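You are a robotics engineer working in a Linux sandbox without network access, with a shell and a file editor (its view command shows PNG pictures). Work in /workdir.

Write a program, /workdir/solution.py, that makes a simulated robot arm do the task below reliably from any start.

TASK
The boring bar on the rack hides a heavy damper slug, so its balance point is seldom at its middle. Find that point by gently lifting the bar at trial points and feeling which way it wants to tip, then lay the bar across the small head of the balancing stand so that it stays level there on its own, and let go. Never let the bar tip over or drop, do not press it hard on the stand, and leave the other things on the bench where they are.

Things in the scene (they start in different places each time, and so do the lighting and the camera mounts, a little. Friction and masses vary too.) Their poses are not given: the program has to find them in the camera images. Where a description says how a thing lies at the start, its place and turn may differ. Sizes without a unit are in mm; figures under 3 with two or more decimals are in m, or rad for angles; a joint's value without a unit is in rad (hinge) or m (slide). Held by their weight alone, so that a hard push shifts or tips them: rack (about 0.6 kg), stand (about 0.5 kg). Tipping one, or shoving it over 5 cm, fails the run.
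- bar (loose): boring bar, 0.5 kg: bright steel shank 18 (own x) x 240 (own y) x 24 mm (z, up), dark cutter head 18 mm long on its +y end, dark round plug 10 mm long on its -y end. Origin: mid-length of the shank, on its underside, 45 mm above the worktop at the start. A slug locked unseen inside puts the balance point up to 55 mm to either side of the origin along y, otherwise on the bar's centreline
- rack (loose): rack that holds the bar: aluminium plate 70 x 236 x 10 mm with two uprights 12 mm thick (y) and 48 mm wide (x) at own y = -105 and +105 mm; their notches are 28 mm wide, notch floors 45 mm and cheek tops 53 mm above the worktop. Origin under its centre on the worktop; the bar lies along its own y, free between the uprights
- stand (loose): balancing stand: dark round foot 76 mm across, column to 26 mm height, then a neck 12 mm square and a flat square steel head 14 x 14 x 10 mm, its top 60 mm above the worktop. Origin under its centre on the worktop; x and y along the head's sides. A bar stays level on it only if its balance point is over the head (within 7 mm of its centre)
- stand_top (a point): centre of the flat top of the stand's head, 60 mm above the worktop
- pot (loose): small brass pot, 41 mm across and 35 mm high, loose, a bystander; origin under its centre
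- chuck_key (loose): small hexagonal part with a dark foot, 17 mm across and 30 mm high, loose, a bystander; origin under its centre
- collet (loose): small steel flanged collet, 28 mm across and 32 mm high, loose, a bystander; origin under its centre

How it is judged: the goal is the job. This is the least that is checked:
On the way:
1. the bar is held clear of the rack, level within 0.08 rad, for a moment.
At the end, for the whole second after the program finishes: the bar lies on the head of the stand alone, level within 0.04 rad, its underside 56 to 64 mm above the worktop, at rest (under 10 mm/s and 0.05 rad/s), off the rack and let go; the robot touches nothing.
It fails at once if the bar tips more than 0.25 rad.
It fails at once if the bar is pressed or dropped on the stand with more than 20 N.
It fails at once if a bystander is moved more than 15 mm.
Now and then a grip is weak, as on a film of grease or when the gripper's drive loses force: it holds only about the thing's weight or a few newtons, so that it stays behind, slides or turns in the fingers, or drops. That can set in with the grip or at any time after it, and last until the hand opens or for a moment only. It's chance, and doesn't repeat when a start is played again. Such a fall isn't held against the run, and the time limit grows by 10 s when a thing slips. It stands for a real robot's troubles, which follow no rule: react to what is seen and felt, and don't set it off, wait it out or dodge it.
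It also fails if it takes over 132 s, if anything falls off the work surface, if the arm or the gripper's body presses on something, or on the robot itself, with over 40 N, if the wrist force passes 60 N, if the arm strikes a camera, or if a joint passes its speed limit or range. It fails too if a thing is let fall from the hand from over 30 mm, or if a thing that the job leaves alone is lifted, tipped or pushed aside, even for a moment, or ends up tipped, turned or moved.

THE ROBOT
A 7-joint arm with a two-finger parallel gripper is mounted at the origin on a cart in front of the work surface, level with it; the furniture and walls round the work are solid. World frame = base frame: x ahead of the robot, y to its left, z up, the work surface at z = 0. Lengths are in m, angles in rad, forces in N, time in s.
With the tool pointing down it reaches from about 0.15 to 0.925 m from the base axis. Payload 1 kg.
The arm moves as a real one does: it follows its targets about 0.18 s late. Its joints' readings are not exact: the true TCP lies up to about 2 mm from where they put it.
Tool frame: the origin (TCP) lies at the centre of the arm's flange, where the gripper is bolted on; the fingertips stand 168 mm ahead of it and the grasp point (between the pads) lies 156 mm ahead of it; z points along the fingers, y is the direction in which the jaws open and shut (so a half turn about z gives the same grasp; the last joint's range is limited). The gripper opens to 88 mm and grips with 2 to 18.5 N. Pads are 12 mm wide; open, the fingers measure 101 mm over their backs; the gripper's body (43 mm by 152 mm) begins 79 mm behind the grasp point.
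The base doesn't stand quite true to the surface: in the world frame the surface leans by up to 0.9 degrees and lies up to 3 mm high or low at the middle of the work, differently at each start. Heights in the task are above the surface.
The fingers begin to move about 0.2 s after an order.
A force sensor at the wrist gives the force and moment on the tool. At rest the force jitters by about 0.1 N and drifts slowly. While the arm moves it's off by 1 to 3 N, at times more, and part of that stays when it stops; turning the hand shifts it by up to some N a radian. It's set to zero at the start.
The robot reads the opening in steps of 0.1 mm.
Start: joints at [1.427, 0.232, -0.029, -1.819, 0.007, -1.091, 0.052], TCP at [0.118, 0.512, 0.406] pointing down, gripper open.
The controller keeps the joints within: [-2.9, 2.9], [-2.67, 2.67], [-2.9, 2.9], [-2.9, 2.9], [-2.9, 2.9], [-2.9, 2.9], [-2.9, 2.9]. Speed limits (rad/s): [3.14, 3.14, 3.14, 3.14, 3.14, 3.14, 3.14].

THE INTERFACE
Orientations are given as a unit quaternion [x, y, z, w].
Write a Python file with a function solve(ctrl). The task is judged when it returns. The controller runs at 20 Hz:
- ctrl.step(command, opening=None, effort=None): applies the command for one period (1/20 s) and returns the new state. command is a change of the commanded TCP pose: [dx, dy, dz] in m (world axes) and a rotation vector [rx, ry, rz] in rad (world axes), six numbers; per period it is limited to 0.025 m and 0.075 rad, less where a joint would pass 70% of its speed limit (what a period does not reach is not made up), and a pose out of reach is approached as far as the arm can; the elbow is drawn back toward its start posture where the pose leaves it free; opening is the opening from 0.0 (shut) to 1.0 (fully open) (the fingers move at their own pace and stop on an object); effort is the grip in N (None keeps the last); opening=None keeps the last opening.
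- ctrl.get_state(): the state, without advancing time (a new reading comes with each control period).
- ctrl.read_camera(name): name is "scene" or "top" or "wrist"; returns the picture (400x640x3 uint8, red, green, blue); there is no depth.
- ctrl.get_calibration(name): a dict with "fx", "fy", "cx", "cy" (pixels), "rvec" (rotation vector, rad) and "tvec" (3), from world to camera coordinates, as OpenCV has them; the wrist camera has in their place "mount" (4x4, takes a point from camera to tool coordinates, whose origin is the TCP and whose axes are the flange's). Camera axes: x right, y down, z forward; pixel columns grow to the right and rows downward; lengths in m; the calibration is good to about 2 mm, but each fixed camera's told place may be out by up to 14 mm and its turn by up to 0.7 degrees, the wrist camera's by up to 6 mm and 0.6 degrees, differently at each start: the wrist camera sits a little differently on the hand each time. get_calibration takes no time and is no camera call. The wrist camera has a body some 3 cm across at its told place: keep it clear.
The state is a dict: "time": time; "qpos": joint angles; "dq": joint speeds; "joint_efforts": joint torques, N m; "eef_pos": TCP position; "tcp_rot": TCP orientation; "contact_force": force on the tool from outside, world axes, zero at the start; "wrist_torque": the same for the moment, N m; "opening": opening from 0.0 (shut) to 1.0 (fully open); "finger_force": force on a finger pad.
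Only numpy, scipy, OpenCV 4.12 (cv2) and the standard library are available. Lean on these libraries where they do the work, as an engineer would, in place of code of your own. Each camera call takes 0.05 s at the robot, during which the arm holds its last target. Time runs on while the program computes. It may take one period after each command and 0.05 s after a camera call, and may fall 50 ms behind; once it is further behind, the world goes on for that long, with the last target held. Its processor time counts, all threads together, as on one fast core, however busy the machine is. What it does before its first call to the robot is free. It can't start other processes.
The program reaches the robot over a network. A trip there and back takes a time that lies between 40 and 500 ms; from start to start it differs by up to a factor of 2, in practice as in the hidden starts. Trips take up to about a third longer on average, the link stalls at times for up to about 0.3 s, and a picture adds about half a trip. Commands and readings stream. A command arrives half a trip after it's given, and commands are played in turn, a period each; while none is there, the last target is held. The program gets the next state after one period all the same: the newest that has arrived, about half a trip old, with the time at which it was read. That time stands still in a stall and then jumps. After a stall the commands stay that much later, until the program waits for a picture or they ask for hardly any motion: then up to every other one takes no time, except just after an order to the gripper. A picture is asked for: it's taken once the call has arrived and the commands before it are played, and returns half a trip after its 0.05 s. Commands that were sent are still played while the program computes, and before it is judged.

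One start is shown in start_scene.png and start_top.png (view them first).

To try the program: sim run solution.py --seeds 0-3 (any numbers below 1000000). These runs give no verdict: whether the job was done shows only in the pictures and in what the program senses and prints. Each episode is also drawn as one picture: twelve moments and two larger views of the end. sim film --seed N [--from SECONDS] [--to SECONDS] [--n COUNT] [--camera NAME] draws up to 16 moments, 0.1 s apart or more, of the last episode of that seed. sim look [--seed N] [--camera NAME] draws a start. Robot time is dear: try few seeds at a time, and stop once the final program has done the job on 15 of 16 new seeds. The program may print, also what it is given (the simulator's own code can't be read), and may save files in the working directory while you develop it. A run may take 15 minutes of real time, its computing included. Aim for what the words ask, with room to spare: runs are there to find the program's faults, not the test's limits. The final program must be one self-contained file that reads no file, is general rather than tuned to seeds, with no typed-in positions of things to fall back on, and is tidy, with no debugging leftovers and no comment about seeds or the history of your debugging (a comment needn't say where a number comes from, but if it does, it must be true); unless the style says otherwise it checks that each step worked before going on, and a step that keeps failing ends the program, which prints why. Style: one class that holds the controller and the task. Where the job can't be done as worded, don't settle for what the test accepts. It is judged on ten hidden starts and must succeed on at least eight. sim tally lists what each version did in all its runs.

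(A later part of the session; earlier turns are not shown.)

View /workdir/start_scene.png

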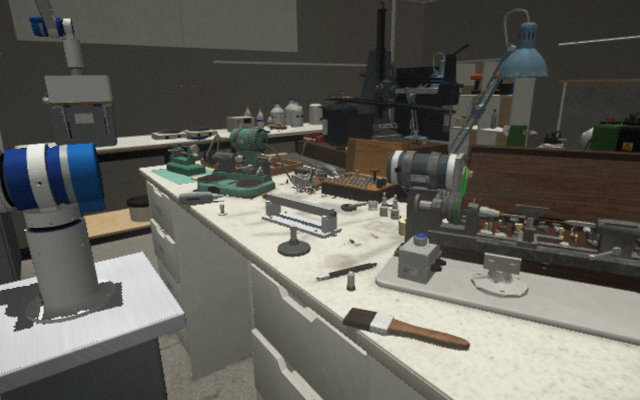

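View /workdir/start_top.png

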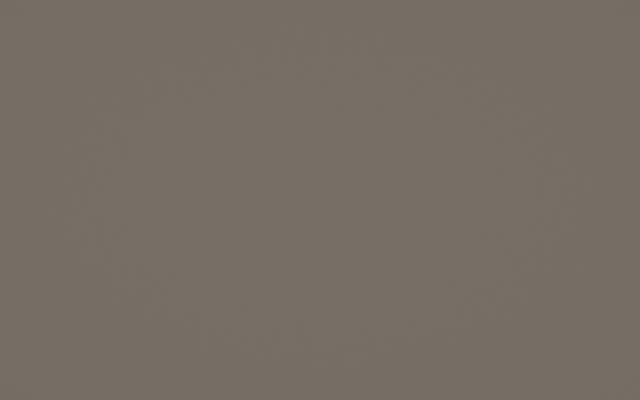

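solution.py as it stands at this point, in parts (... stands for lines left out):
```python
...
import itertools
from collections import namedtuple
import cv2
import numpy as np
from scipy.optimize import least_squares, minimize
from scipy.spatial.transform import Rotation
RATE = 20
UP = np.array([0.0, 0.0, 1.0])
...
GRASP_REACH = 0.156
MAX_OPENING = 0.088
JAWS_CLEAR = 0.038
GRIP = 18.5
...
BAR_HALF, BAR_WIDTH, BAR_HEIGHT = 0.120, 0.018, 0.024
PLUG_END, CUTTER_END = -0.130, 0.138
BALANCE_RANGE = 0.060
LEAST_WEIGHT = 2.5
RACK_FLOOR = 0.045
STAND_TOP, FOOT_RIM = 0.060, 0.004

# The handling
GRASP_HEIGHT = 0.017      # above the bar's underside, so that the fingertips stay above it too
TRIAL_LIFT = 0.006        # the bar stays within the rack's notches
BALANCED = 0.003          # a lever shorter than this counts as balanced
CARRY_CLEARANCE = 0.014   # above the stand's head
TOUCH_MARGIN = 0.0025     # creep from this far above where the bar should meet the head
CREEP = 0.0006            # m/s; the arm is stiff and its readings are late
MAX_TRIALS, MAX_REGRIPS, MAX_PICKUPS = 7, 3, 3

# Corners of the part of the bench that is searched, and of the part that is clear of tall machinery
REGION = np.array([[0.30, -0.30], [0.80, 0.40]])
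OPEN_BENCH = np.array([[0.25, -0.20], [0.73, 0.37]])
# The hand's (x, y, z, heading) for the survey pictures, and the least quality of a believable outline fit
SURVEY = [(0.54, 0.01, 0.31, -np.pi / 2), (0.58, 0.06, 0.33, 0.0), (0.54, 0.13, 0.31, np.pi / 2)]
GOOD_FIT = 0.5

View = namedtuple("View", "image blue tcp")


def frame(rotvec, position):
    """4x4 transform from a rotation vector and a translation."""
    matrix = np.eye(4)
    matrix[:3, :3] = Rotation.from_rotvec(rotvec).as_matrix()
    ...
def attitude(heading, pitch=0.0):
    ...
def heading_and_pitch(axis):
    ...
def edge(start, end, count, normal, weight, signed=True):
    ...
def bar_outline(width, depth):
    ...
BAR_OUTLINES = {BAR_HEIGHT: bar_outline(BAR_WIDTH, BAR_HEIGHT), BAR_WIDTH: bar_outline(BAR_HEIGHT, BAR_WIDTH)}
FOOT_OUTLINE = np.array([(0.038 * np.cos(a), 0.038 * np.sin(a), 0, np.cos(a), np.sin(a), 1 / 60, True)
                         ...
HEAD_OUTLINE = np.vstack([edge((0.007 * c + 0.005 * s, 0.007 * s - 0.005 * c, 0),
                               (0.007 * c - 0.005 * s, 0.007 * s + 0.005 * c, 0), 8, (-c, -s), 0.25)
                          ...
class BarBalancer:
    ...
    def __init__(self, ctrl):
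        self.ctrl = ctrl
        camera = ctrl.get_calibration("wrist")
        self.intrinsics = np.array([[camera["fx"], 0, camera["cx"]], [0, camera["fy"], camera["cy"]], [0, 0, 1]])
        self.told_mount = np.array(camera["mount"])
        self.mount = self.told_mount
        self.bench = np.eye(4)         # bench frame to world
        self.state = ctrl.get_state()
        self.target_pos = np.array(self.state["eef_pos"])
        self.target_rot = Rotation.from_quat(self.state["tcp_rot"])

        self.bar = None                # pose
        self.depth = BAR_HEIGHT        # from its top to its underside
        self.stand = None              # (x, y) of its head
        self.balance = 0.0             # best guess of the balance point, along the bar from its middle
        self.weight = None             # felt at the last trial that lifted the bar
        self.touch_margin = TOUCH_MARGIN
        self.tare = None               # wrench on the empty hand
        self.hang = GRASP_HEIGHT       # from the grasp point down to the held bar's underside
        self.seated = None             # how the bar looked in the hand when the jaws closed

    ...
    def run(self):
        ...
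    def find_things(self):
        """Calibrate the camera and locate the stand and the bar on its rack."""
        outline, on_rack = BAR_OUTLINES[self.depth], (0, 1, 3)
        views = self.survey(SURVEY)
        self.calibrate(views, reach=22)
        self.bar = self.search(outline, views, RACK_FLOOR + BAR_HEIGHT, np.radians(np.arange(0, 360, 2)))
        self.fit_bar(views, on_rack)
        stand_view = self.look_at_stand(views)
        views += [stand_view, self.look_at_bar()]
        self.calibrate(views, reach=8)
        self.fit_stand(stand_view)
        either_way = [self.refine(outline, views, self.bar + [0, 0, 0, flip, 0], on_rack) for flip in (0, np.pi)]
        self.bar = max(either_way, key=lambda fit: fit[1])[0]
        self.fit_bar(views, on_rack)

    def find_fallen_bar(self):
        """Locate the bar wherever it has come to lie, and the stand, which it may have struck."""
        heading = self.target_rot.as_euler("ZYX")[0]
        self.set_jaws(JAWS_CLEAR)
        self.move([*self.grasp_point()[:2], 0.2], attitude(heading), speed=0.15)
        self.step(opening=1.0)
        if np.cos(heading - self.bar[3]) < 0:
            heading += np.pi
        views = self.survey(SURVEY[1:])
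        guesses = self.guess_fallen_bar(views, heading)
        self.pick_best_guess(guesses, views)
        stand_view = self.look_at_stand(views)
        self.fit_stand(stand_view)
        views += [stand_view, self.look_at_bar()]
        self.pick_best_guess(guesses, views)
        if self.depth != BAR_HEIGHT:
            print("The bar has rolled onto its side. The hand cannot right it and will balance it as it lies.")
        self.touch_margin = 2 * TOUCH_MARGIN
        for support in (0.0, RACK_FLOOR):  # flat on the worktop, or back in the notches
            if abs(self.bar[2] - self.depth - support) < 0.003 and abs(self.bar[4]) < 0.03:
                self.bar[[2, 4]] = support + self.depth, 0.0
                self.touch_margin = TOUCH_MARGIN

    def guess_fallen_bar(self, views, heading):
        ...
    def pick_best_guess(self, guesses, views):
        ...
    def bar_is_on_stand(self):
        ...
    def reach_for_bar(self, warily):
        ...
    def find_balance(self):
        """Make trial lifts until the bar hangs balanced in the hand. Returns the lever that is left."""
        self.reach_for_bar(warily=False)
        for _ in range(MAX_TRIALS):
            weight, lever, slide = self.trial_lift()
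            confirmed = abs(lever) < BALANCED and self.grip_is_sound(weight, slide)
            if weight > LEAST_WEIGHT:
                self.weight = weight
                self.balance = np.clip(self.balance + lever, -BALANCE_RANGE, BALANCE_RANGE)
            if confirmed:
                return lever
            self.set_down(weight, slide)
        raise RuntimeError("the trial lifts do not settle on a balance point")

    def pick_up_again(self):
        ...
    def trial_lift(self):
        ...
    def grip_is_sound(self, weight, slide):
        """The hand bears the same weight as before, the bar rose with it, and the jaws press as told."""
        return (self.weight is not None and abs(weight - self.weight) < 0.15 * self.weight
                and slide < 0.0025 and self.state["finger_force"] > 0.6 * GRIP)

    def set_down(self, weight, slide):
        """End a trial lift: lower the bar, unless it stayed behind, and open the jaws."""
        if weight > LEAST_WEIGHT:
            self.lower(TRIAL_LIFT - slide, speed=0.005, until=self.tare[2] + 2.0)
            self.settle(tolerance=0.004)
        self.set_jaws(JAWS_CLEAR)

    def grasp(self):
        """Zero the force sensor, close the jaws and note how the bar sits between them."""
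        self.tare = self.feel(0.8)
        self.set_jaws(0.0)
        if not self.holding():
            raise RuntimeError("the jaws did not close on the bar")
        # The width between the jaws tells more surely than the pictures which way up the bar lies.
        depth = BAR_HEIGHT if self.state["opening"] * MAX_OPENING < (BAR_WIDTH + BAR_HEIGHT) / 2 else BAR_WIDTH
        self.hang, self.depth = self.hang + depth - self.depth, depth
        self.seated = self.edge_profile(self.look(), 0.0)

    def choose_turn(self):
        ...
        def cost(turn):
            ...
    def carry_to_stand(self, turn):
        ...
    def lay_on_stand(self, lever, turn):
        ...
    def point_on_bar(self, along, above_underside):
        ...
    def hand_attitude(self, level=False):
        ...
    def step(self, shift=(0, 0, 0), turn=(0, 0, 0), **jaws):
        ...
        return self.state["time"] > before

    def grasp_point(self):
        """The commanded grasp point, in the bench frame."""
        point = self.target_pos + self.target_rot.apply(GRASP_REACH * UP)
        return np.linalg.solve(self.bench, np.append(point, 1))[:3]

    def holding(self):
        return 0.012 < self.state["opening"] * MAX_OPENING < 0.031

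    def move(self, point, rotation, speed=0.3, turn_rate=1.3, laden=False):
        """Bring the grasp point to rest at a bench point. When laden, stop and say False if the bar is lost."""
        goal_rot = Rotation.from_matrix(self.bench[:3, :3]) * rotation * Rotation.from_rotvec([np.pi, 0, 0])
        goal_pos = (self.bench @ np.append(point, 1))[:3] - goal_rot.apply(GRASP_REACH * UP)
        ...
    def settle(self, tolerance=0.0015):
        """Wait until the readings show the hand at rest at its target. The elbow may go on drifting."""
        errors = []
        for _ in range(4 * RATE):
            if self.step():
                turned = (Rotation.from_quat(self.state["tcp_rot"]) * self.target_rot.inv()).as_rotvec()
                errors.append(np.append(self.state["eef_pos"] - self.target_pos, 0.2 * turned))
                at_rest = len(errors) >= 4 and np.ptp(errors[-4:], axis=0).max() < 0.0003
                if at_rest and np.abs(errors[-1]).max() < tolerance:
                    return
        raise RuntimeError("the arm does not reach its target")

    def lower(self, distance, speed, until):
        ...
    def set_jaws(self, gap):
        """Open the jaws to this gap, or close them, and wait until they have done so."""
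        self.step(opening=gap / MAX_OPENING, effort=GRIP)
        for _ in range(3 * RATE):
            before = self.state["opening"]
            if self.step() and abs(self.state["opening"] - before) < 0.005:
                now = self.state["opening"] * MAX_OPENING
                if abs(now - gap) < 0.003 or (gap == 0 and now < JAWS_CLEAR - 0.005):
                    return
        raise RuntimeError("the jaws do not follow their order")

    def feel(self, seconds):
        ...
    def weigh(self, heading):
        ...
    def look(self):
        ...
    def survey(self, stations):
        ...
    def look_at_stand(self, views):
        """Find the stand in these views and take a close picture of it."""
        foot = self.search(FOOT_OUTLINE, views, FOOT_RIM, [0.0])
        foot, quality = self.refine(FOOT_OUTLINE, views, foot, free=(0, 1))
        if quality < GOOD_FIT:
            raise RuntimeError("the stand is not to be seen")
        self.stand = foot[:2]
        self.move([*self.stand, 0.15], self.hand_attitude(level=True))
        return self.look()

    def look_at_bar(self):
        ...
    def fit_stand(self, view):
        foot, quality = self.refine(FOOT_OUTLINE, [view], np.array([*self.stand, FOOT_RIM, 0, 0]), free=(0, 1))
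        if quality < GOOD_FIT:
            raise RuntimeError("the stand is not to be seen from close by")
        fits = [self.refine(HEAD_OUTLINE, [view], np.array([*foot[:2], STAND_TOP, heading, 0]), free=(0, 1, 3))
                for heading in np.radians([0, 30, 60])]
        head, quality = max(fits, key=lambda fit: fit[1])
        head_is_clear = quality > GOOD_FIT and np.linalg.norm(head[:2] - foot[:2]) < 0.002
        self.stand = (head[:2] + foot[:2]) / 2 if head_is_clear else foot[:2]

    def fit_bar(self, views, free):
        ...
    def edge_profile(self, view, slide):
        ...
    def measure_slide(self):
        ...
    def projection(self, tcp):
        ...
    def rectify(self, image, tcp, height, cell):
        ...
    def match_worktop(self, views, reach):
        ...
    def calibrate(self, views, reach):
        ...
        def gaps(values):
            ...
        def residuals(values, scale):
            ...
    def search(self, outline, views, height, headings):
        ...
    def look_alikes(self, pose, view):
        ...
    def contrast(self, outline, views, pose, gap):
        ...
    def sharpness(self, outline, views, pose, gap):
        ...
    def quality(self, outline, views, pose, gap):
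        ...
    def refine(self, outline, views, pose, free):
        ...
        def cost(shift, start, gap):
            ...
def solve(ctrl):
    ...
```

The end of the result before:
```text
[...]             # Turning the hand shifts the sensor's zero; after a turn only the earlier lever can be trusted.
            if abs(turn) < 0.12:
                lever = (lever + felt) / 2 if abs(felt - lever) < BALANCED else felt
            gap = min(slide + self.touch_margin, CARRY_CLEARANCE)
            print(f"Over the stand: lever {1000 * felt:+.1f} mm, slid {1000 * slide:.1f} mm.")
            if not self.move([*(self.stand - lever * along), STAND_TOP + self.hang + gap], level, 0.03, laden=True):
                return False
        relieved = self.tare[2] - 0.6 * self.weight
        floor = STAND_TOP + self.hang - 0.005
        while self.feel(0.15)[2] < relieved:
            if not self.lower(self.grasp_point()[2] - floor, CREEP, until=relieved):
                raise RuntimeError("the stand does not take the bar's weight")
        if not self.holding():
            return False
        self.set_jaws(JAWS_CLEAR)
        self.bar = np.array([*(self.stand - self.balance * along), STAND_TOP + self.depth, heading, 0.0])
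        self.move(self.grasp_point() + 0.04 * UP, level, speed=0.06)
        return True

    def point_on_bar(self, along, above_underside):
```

```bash
cd /workdir; python3 - <<'E'
s=open('solution.py').read()
def rep(a,b,n=1):
    global s
    assert s.count(a)==n,(a,s.count(a))
    s=s.replace(a,b)
rep("CARRY_CLEARANCE = 0.014   # above the stand's head","LONG_LEVER = 0.035        # one longer than this may turn the bar in the fingers, and then reads short\nCARRY_CLEARANCE = 0.018   # above the stand's head; a bar that has slid to the fingertips still clears it")
rep('''        for _ in range(MAX_TRIALS):
            weight, lever, slide = self.trial_lift()
            confirmed = abs(lever) < BALANCED and self.grip_is_sound(weight, slide)
            if weight > LEAST_WEIGHT:
                self.weight = weight
''','''        last_lever = np.inf
        for _ in range(MAX_TRIALS):
            weight, lever, slide = self.trial_lift()
            confirmed = abs(lever) < BALANCED and abs(last_lever) < LONG_LEVER and self.grip_is_sound(weight, slide)
            if weight > LEAST_WEIGHT:
                self.weight, last_lever = weight, lever
''')
rep('''        return (self.weight is not None and abs(weight - self.weight) < 0.15 * self.weight
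                and slide < 0.0025 and self.state["finger_force"] > 0.6 * GRIP)''','''        return (abs(weight - self.weight) < 0.15 * self.weight and slide < 0.0025
                and self.state["finger_force"] > 0.6 * GRIP)''')
a=s.index("        for _ in range(3 * RATE):\n            before");b=s.index('        raise RuntimeError("the jaws do not follow')
s=s[:a]+'''        gaps = []
        for _ in range(4 * RATE):
            if self.step():
                gaps.append(self.jaw_gap())
                arrived = abs(gaps[-1] - gap) < 0.003 if gap else gaps[-1] < JAWS_CLEAR - 0.005
                if arrived and len(gaps) >= 3 and np.ptp(gaps[-3:]) < 0.0005:
                    return
'''+s[b:]
rep('''    def holding(self):
        return 0.012 < self.state["opening"] * MAX_OPENING < 0.031''','''    def jaw_gap(self):
        return self.state["opening"] * MAX_OPENING

    def holding(self):
        return 0.012 < self.jaw_gap() < 0.031''')
rep('if self.state["opening"] * MAX_OPENING < (BAR','if self.jaw_gap() < (BAR')
rep("self.lower(TRIAL_LIFT - slide, speed=0.005","self.lower(TRIAL_LIFT - slide, speed=0.004")
rep("        self.touch_margin = TOUCH_MARGIN\n        self.tare","        self.touch_margin = TOUCH_MARGIN  # wider when the bar was picked up from an unknown support\n        self.tare")
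rep("        outline, on_rack = BAR_OUTLINES[self.depth], (0, 1, 3)\n","        outline = BAR_OUTLINES[self.depth]\n")
s=s.replace("on_rack","LEVEL_POSE").replace("free=(0, 1, 3)","LEVEL_POSE").replace("free=(0, 1))","SPOT_ONLY)").replace("range(5)","FULL_POSE")
rep('View = namedtuple','# The entries of a pose that a fit may change\nSPOT_ONLY, LEVEL_POSE, FULL_POSE = (0, 1), (0, 1, 3), (0, 1, 2, 3, 4)\n\nView = namedtuple')
open('solution.py','w').write(s)
E
awk 'length>120' solution.py; sim run solution.py --seeds 100-107
```

```text
seed 100: ran (63.71 s, 1.28 s of it while the program computed)
  peaks (forces smoothed over 0.04 s; joint_speed as a share of its limit): {'wrist_N': 5.08, 'joint_speed': 0.36}
  printed:
    Lift at +0.0 mm: 4.88 N, lever +5.7 mm, slid 2.0 mm.
    Lift at +5.7 mm: 4.84 N, lever +5.3 mm, slid 0.0 mm.
    Lift at +11.0 mm: 5.09 N, lever -1.2 mm, slid 0.0 mm.
    Over the stand: lever -0.8 mm, slid 0.5 mm.
    The bar is balanced on the stand.
seed 101: ran (69.58 s, 1.45 s of it while the program computed)
  peaks (forces smoothed over 0.04 s; joint_speed as a share of its limit): {'wrist_N': 5.23, 'joint_speed': 0.37}
  printed:
    Lift at +0.0 mm: 4.91 N, lever -35.4 mm, slid 0.0 mm.
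    Lift at -35.4 mm: 5.26 N, lever -9.1 mm, slid 0.0 mm.
    Lift at -44.5 mm: 5.13 N, lever -1.4 mm, slid 0.0 mm.
    Over the stand: lever -3.1 mm, slid 0.0 mm.
    The bar is balanced on the stand.
seed 102: ran (55.23 s, 1.48 s of it while the program computed)
  peaks (forces smoothed over 0.04 s; joint_speed as a share of its limit): {'wrist_N': 5.22, 'joint_speed': 0.37}
  printed:
    Lift at +0.0 mm: 5.20 N, lever +5.5 mm, slid 0.0 mm.
    Lift at +5.5 mm: 5.14 N, lever +0.0 mm, slid 0.0 mm.
    Over the stand: lever -0.6 mm, slid 0.0 mm.
    The bar is balanced on the stand.
seed 103: ran (74.66 s, 1.5 s of it while the program computed)
  peaks (forces smoothed over 0.04 s; joint_speed as a share of its limit): {'wrist_N': 5.33, 'joint_speed': 0.37}
  printed:
    Lift at +0.0 mm: 4.30 N, lever +42.0 mm, slid 0.0 mm.
    Lift at +42.0 mm: 4.75 N, lever +7.1 mm, slid 0.0 mm.
    Lift at +49.1 mm: 4.85 N, lever +1.1 mm, slid 0.5 mm.
    Over the stand: lever +7.8 mm, slid 1.5 mm.
    The bar is balanced on the stand.
seed 104: ran (65.23 s, 1.43 s of it while the program computed)
  peaks (forces smoothed over 0.04 s; joint_speed as a share of its limit): {'wrist_N': 4.88, 'joint_speed': 0.37}
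  printed:
    Lift at +0.0 mm: 3.06 N, lever +1.9 mm, slid 5.5 mm.
    Lift at +1.9 mm: 4.79 N, lever +33.7 mm, slid 0.5 mm.
    Lift at +35.5 mm: 4.87 N, lever -0.3 mm, slid 0.5 mm.
    Over the stand: lever +0.4 mm, slid 0.5 mm.
    The bar is balanced on the stand.
seed 105: ran (73.09 s, 1.44 s of it while the program computed)
  peaks (forces smoothed over 0.04 s; joint_speed as a share of its limit): {'wrist_N': 4.94, 'joint_speed': 0.36}
  printed:
    Lift at +0.0 mm: 5.03 N, lever -20.2 mm, slid 0.5 mm.
    Lift at -20.2 mm: 4.81 N, lever -4.9 mm, slid 0.5 mm.
    Lift at -25.1 mm: 5.01 N, lever +2.6 mm, slid 1.0 mm.
    Over the stand: lever +3.4 mm, slid 0.5 mm.
    The bar is balanced on the stand.
seed 106: ran (65.79 s, 1.38 s of it while the program computed)
  peaks (forces smoothed over 0.04 s; joint_speed as a share of its limit): {'wrist_N': 4.93, 'joint_speed': 0.36}
  printed:
    Lift at +0.0 mm: 4.90 N, lever -35.4 mm, slid 0.0 mm.
    Lift at -35.4 mm: 4.83 N, lever -2.0 mm, slid 0.5 mm.
    Lift at -37.4 mm: 4.80 N, lever +0.8 mm, slid 0.0 mm.
    Over the stand: lever +1.7 mm, slid 0.0 mm.
    The bar is balanced on the stand.
seed 107: ran (65.24 s, 1.37 s of it while the program computed)
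  peaks (forces smoothed over 0.04 s; joint_speed as a share of its limit): {'wrist_N': 5.13, 'joint_speed': 0.37}
  printed:
    Lift at +0.0 mm: 5.20 N, lever -39.8 mm, slid 0.0 mm.
    Lift at -39.8 mm: 5.19 N, lever -0.8 mm, slid 0.0 mm.
    Lift at -40.6 mm: 5.13 N, lever +0.6 mm, slid 0.0 mm.
    Over the stand: lever +1.0 mm, slid 0.5 mm.
    The bar is balanced on the stand.
seed 100 drawn, picture: /workdir/pics/film_34_100.png
seed 101 drawn, picture: /workdir/pics/film_34_101.png
seed 102 drawn, picture: /workdir/pics/film_34_102.png
seed 103 drawn, picture: /workdir/pics/film_34_103.png
seed 104 drawn, picture: /workdir/pics/film_34_104.png
seed 105 drawn, picture: /workdir/pics/film_34_105.png
seed 106 drawn, picture: /workdir/pics/film_34_106.png
seed 107 drawn, picture: /workdir/pics/film_34_107.png
8 run
```

```bash
cd /workdir; sim run solution.py --seeds 108-115; cat > sheet.py <<'E'
import cv2,numpy as np,glob,os,sys
def sheet(seeds,out):
    I=[cv2.imread(max(glob.glob(f'pics/film_*_{s}.png'),key=os.path.getmtime)) for s in seeds]
    I=[np.vstack([cv2.resize(i[675:,:600],(480,360),interpolation=cv2.INTER_AREA),cv2.resize(i[450+85:450+175,900+75:900+225],(480,288),interpolation=cv2.INTER_CUBIC)]) for i in I]
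    cv2.imwrite(out,np.vstack([np.hstack(I[:4]),np.hstack(I[4:])]))
sheet(range(100,108),'m.png');sheet(range(108,116),'m2.png')
E
python3 sheet.py
```

View /workdir/m.png

View /workdir/m2.png

```text
seed 108: ran (61.68 s, 1.43 s of it while the program computed)
  peaks (forces smoothed over 0.04 s; joint_speed as a share of its limit): {'wrist_N': 5.28, 'joint_speed': 0.36}
  printed:
    Lift at +0.0 mm: 3.95 N, lever -6.2 mm, slid 1.0 mm.
    Lift at -6.2 mm: 5.24 N, lever -28.6 mm, slid 0.0 mm.
    Lift at -34.8 mm: 5.12 N, lever -1.6 mm, slid 0.5 mm.
    Over the stand: lever -0.2 mm, slid 0.0 mm.
    The bar is balanced on the stand.
seed 109: ran (60.67 s, 1.3 s of it while the program computed)
  peaks (forces smoothed over 0.04 s; joint_speed as a share of its limit): {'wrist_N': 6.05, 'joint_speed': 0.36}
  printed:
    Lift at +0.0 mm: 5.10 N, lever -27.3 mm, slid 0.5 mm.
    Lift at -27.3 mm: 5.26 N, lever -0.6 mm, slid 0.0 mm.
    Over the stand: lever -1.6 mm, slid 0.0 mm.
    The bar is balanced on the stand.
seed 110: ran (54.24 s, 1.46 s of it while the program computed)
  peaks (forces smoothed over 0.04 s; joint_speed as a share of its limit): {'wrist_N': 5.02, 'joint_speed': 0.37}
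  printed:
    Lift at +0.0 mm: 4.97 N, lever +16.2 mm, slid 0.0 mm.
    Lift at +16.2 mm: 4.80 N, lever +0.3 mm, slid 0.0 mm.
    Over the stand: lever -1.0 mm, slid 0.0 mm.
    The bar is balanced on the stand.
seed 111: ran (57.78 s, 1.42 s of it while the program computed)
  peaks (forces smoothed over 0.04 s; joint_speed as a share of its limit): {'wrist_N': 4.98, 'joint_speed': 0.37}
  printed:
    Lift at +0.0 mm: 5.09 N, lever -6.8 mm, slid 0.0 mm.
    Lift at -6.8 mm: 4.99 N, lever -1.6 mm, slid 0.0 mm.
    Over the stand: lever -0.8 mm, slid 0.5 mm.
    The bar is balanced on the stand.
seed 112: ran (56.8 s, 1.44 s of it while the program computed)
  peaks (forces smoothed over 0.04 s; joint_speed as a share of its limit): {'wrist_N': 5.28, 'joint_speed': 0.37}
  printed:
    Lift at +0.0 mm: 5.29 N, lever +29.8 mm, slid 0.5 mm.
    Lift at +29.8 mm: 4.97 N, lever +2.0 mm, slid 0.0 mm.
    Over the stand: lever +0.9 mm, slid 1.0 mm.
    The bar is balanced on the stand.
seed 113: ran (65.12 s, 1.39 s of it while the program computed)
  peaks (forces smoothed over 0.04 s; joint_speed as a share of its limit): {'wrist_N': 4.9, 'joint_speed': 0.36}
  printed:
    Lift at +0.0 mm: 4.92 N, lever -35.5 mm, slid 0.0 mm.
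    Lift at -35.5 mm: 4.98 N, lever -2.3 mm, slid 0.0 mm.
    Lift at -37.8 mm: 4.95 N, lever +1.2 mm, slid 0.0 mm.
    Over the stand: lever +0.9 mm, slid 0.5 mm.
    The bar is balanced on the stand.
seed 114: ran (54.22 s, 1.42 s of it while the program computed)
  peaks (forces smoothed over 0.04 s; joint_speed as a share of its limit): {'wrist_N': 4.94, 'joint_speed': 0.36}
  printed:
    Lift at +0.0 mm: 4.84 N, lever -33.6 mm, slid 0.0 mm.
    Lift at -33.6 mm: 4.81 N, lever -0.8 mm, slid 0.0 mm.
    Over the stand: lever +1.5 mm, slid 0.0 mm.
    The bar is balanced on the stand.
seed 115: ran (69.53 s, 1.42 s of it while the program computed)
  peaks (forces smoothed over 0.04 s; joint_speed as a share of its limit): {'wrist_N': 5.9, 'joint_speed': 0.36}
  printed:
    Lift at +0.0 mm: 5.05 N, lever -35.0 mm, slid 0.5 mm.
    Lift at -35.0 mm: 4.81 N, lever -0.4 mm, slid 0.0 mm.
    Lift at -35.5 mm: 4.97 N, lever -2.4 mm, slid 0.0 mm.
    Over the stand: lever -1.5 mm, slid 1.0 mm.
    The bar is balanced on the stand.
seed 108 drawn, picture: /workdir/pics/film_42_108.png
seed 109 drawn, picture: /workdir/pics/film_42_109.png
seed 110 drawn, picture: /workdir/pics/film_42_110.png
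seed 111 drawn, picture: /workdir/pics/film_42_111.png
seed 112 drawn, picture: /workdir/pics/film_42_112.png
seed 113 drawn, picture: /workdir/pics/film_42_113.png
seed 114 drawn, picture: /workdir/pics/film_42_114.png
seed 115 drawn, picture: /workdir/pics/film_42_115.png
8 run
```

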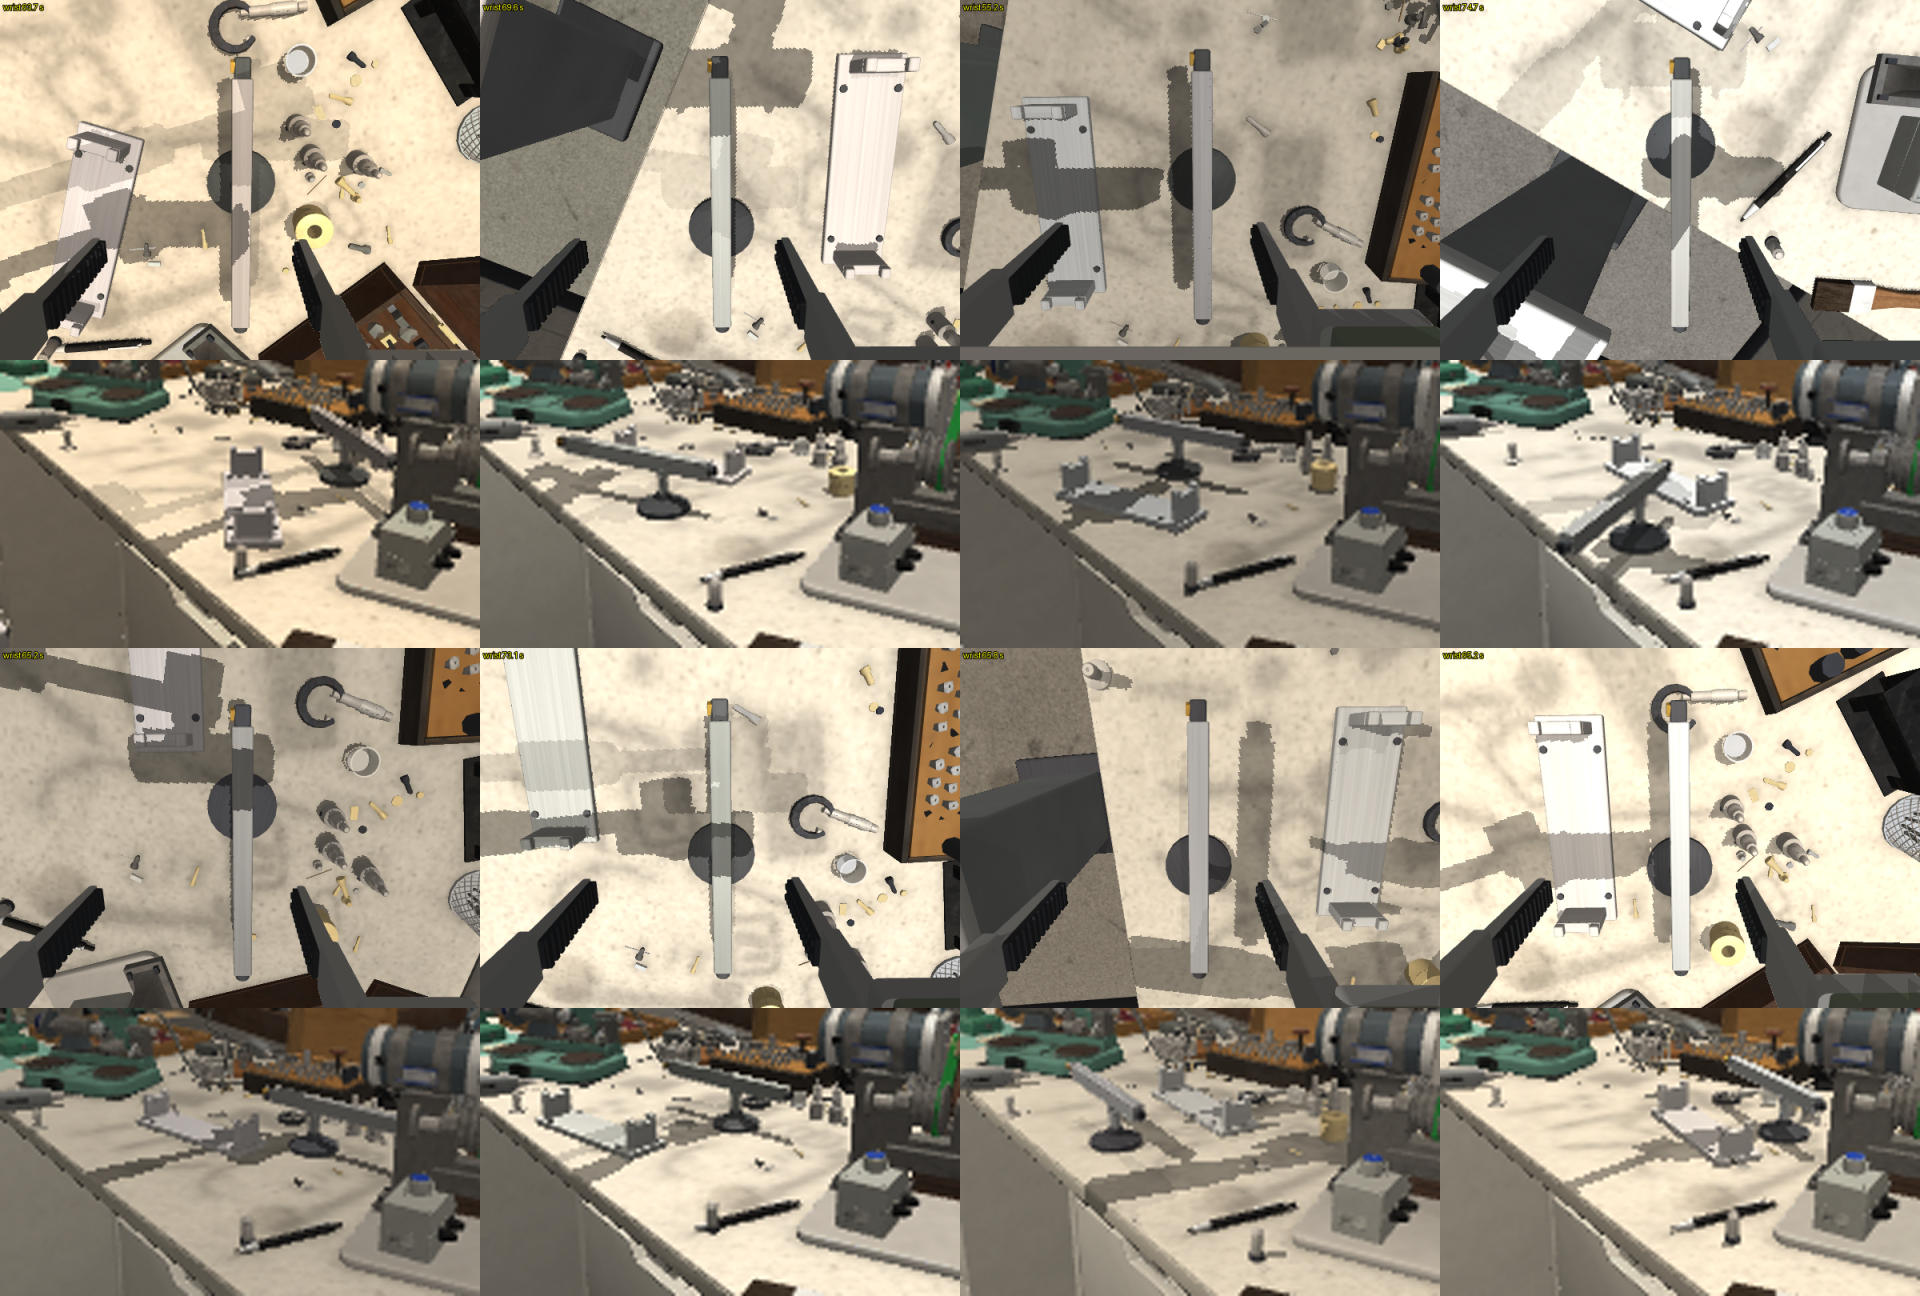

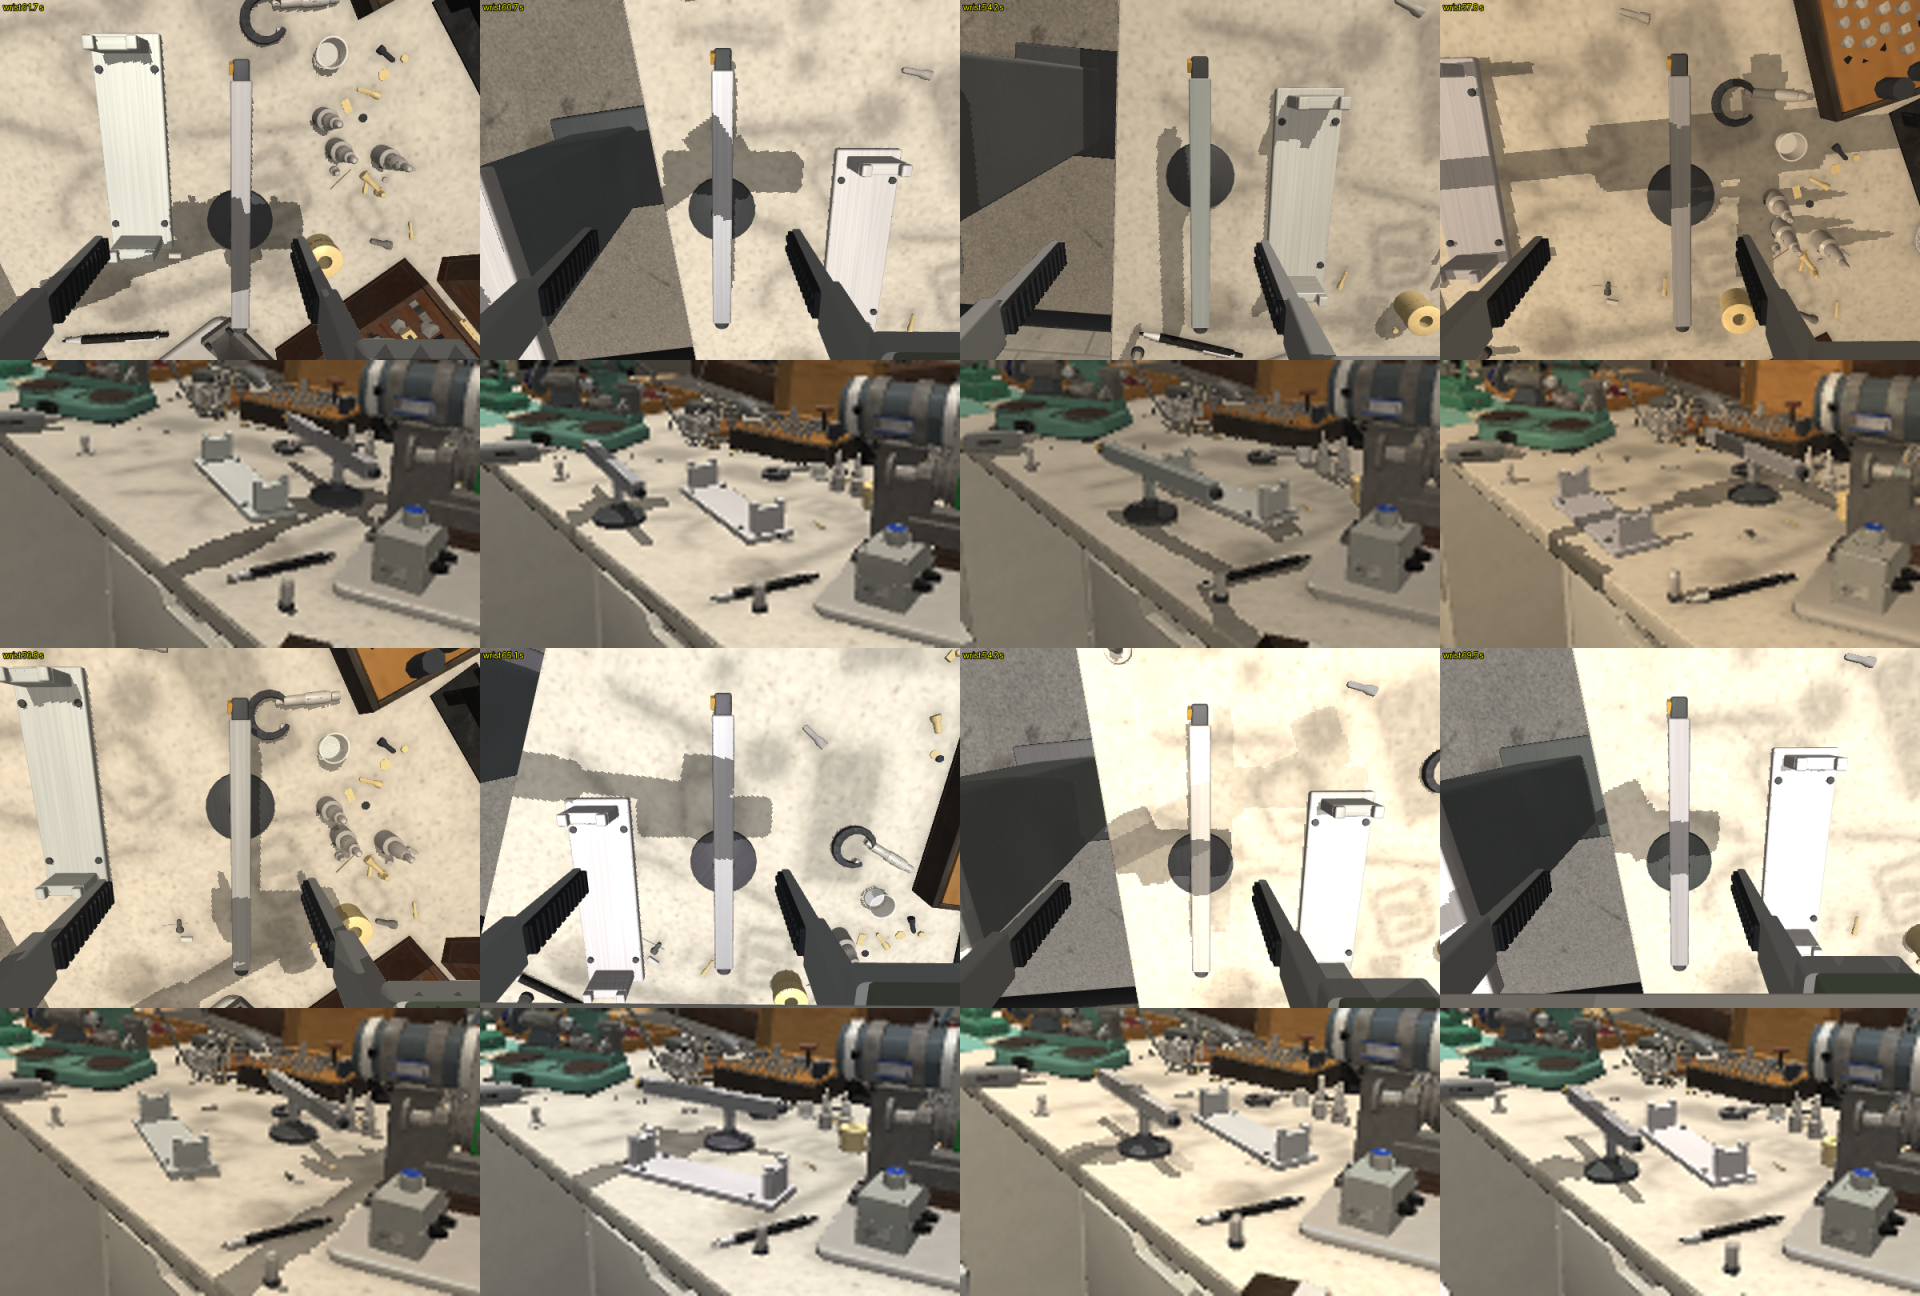

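```bash
cd /workdir; sim tally; python3 -m py_compile solution.py && grep -niE "seed|debug|pickle|open\(" solution.py; wc -l solution.py; mkdir -p dev_files; mv p?.py t?.py cal0.py base.py vis.py motion.txt dev.py devtail.py hook?.py droptest.py sheet.py looks.txt m.png m2.png d dev_files/; rm -rf __pycache__; ls
```

```text
version 1, p0.py: 1 runs, on seeds 1; peak wrist force 0 N, highest fall 0 mm, largest shift of a thing to be left alone 0 mm
version 2, p1.py: 2 runs, on seeds 1-2; peak wrist force 0 N, highest fall 0 mm, largest shift of a thing to be left alone 0 mm
version 3, p2.py: 2 runs, on seeds 3-4; peak wrist force 6 N, highest fall 0 mm, largest shift of a thing to be left alone 0 mm
version 4, dev.py: 3 runs, on seeds 1-3; peak wrist force 0 N, highest fall 0 mm, largest shift of a thing to be left alone 0 mm
version 5, dev.py: 3 runs, on seeds 1-3; peak wrist force 5 N, highest fall 1 mm, largest shift of a thing to be left alone 0 mm
version 6, droptest.py: 1 runs, on seeds 4; peak wrist force 5 N, highest fall 11 mm, largest shift of a thing to be left alone 0 mm
version 7, dev.py: 6 runs, on seeds 25,32,35,38,44,48; peak wrist force 5 N, highest fall 0 mm, largest shift of a thing to be left alone 0 mm
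version 8, droptest.py: 2 runs, on seeds 2-3; peak wrist force 53 N, highest fall 4 mm, largest shift of a thing to be left alone 0 mm
version 9, droptest.py: 1 runs, on seeds 2; peak wrist force 5 N, highest fall 4 mm, largest shift of a thing to be left alone 0 mm
version 10, droptest.py: 3 runs, on seeds 1,44,48; peak wrist force 5 N, highest fall 43 mm, largest shift of a thing to be left alone 0 mm
version 11, droptest.py: 2 runs, on seeds 1,44; peak wrist force 5 N, highest fall 6 mm, largest shift of a thing to be left alone 0 mm
version 12, solution.py as it stands: 16 runs, on seeds 100-115; peak wrist force 6 N, highest fall 0 mm, largest shift of a thing to be left alone 0 mm
650 solution.py
dev_files
pics
solution.py
start_scene.png
start_top.png
```

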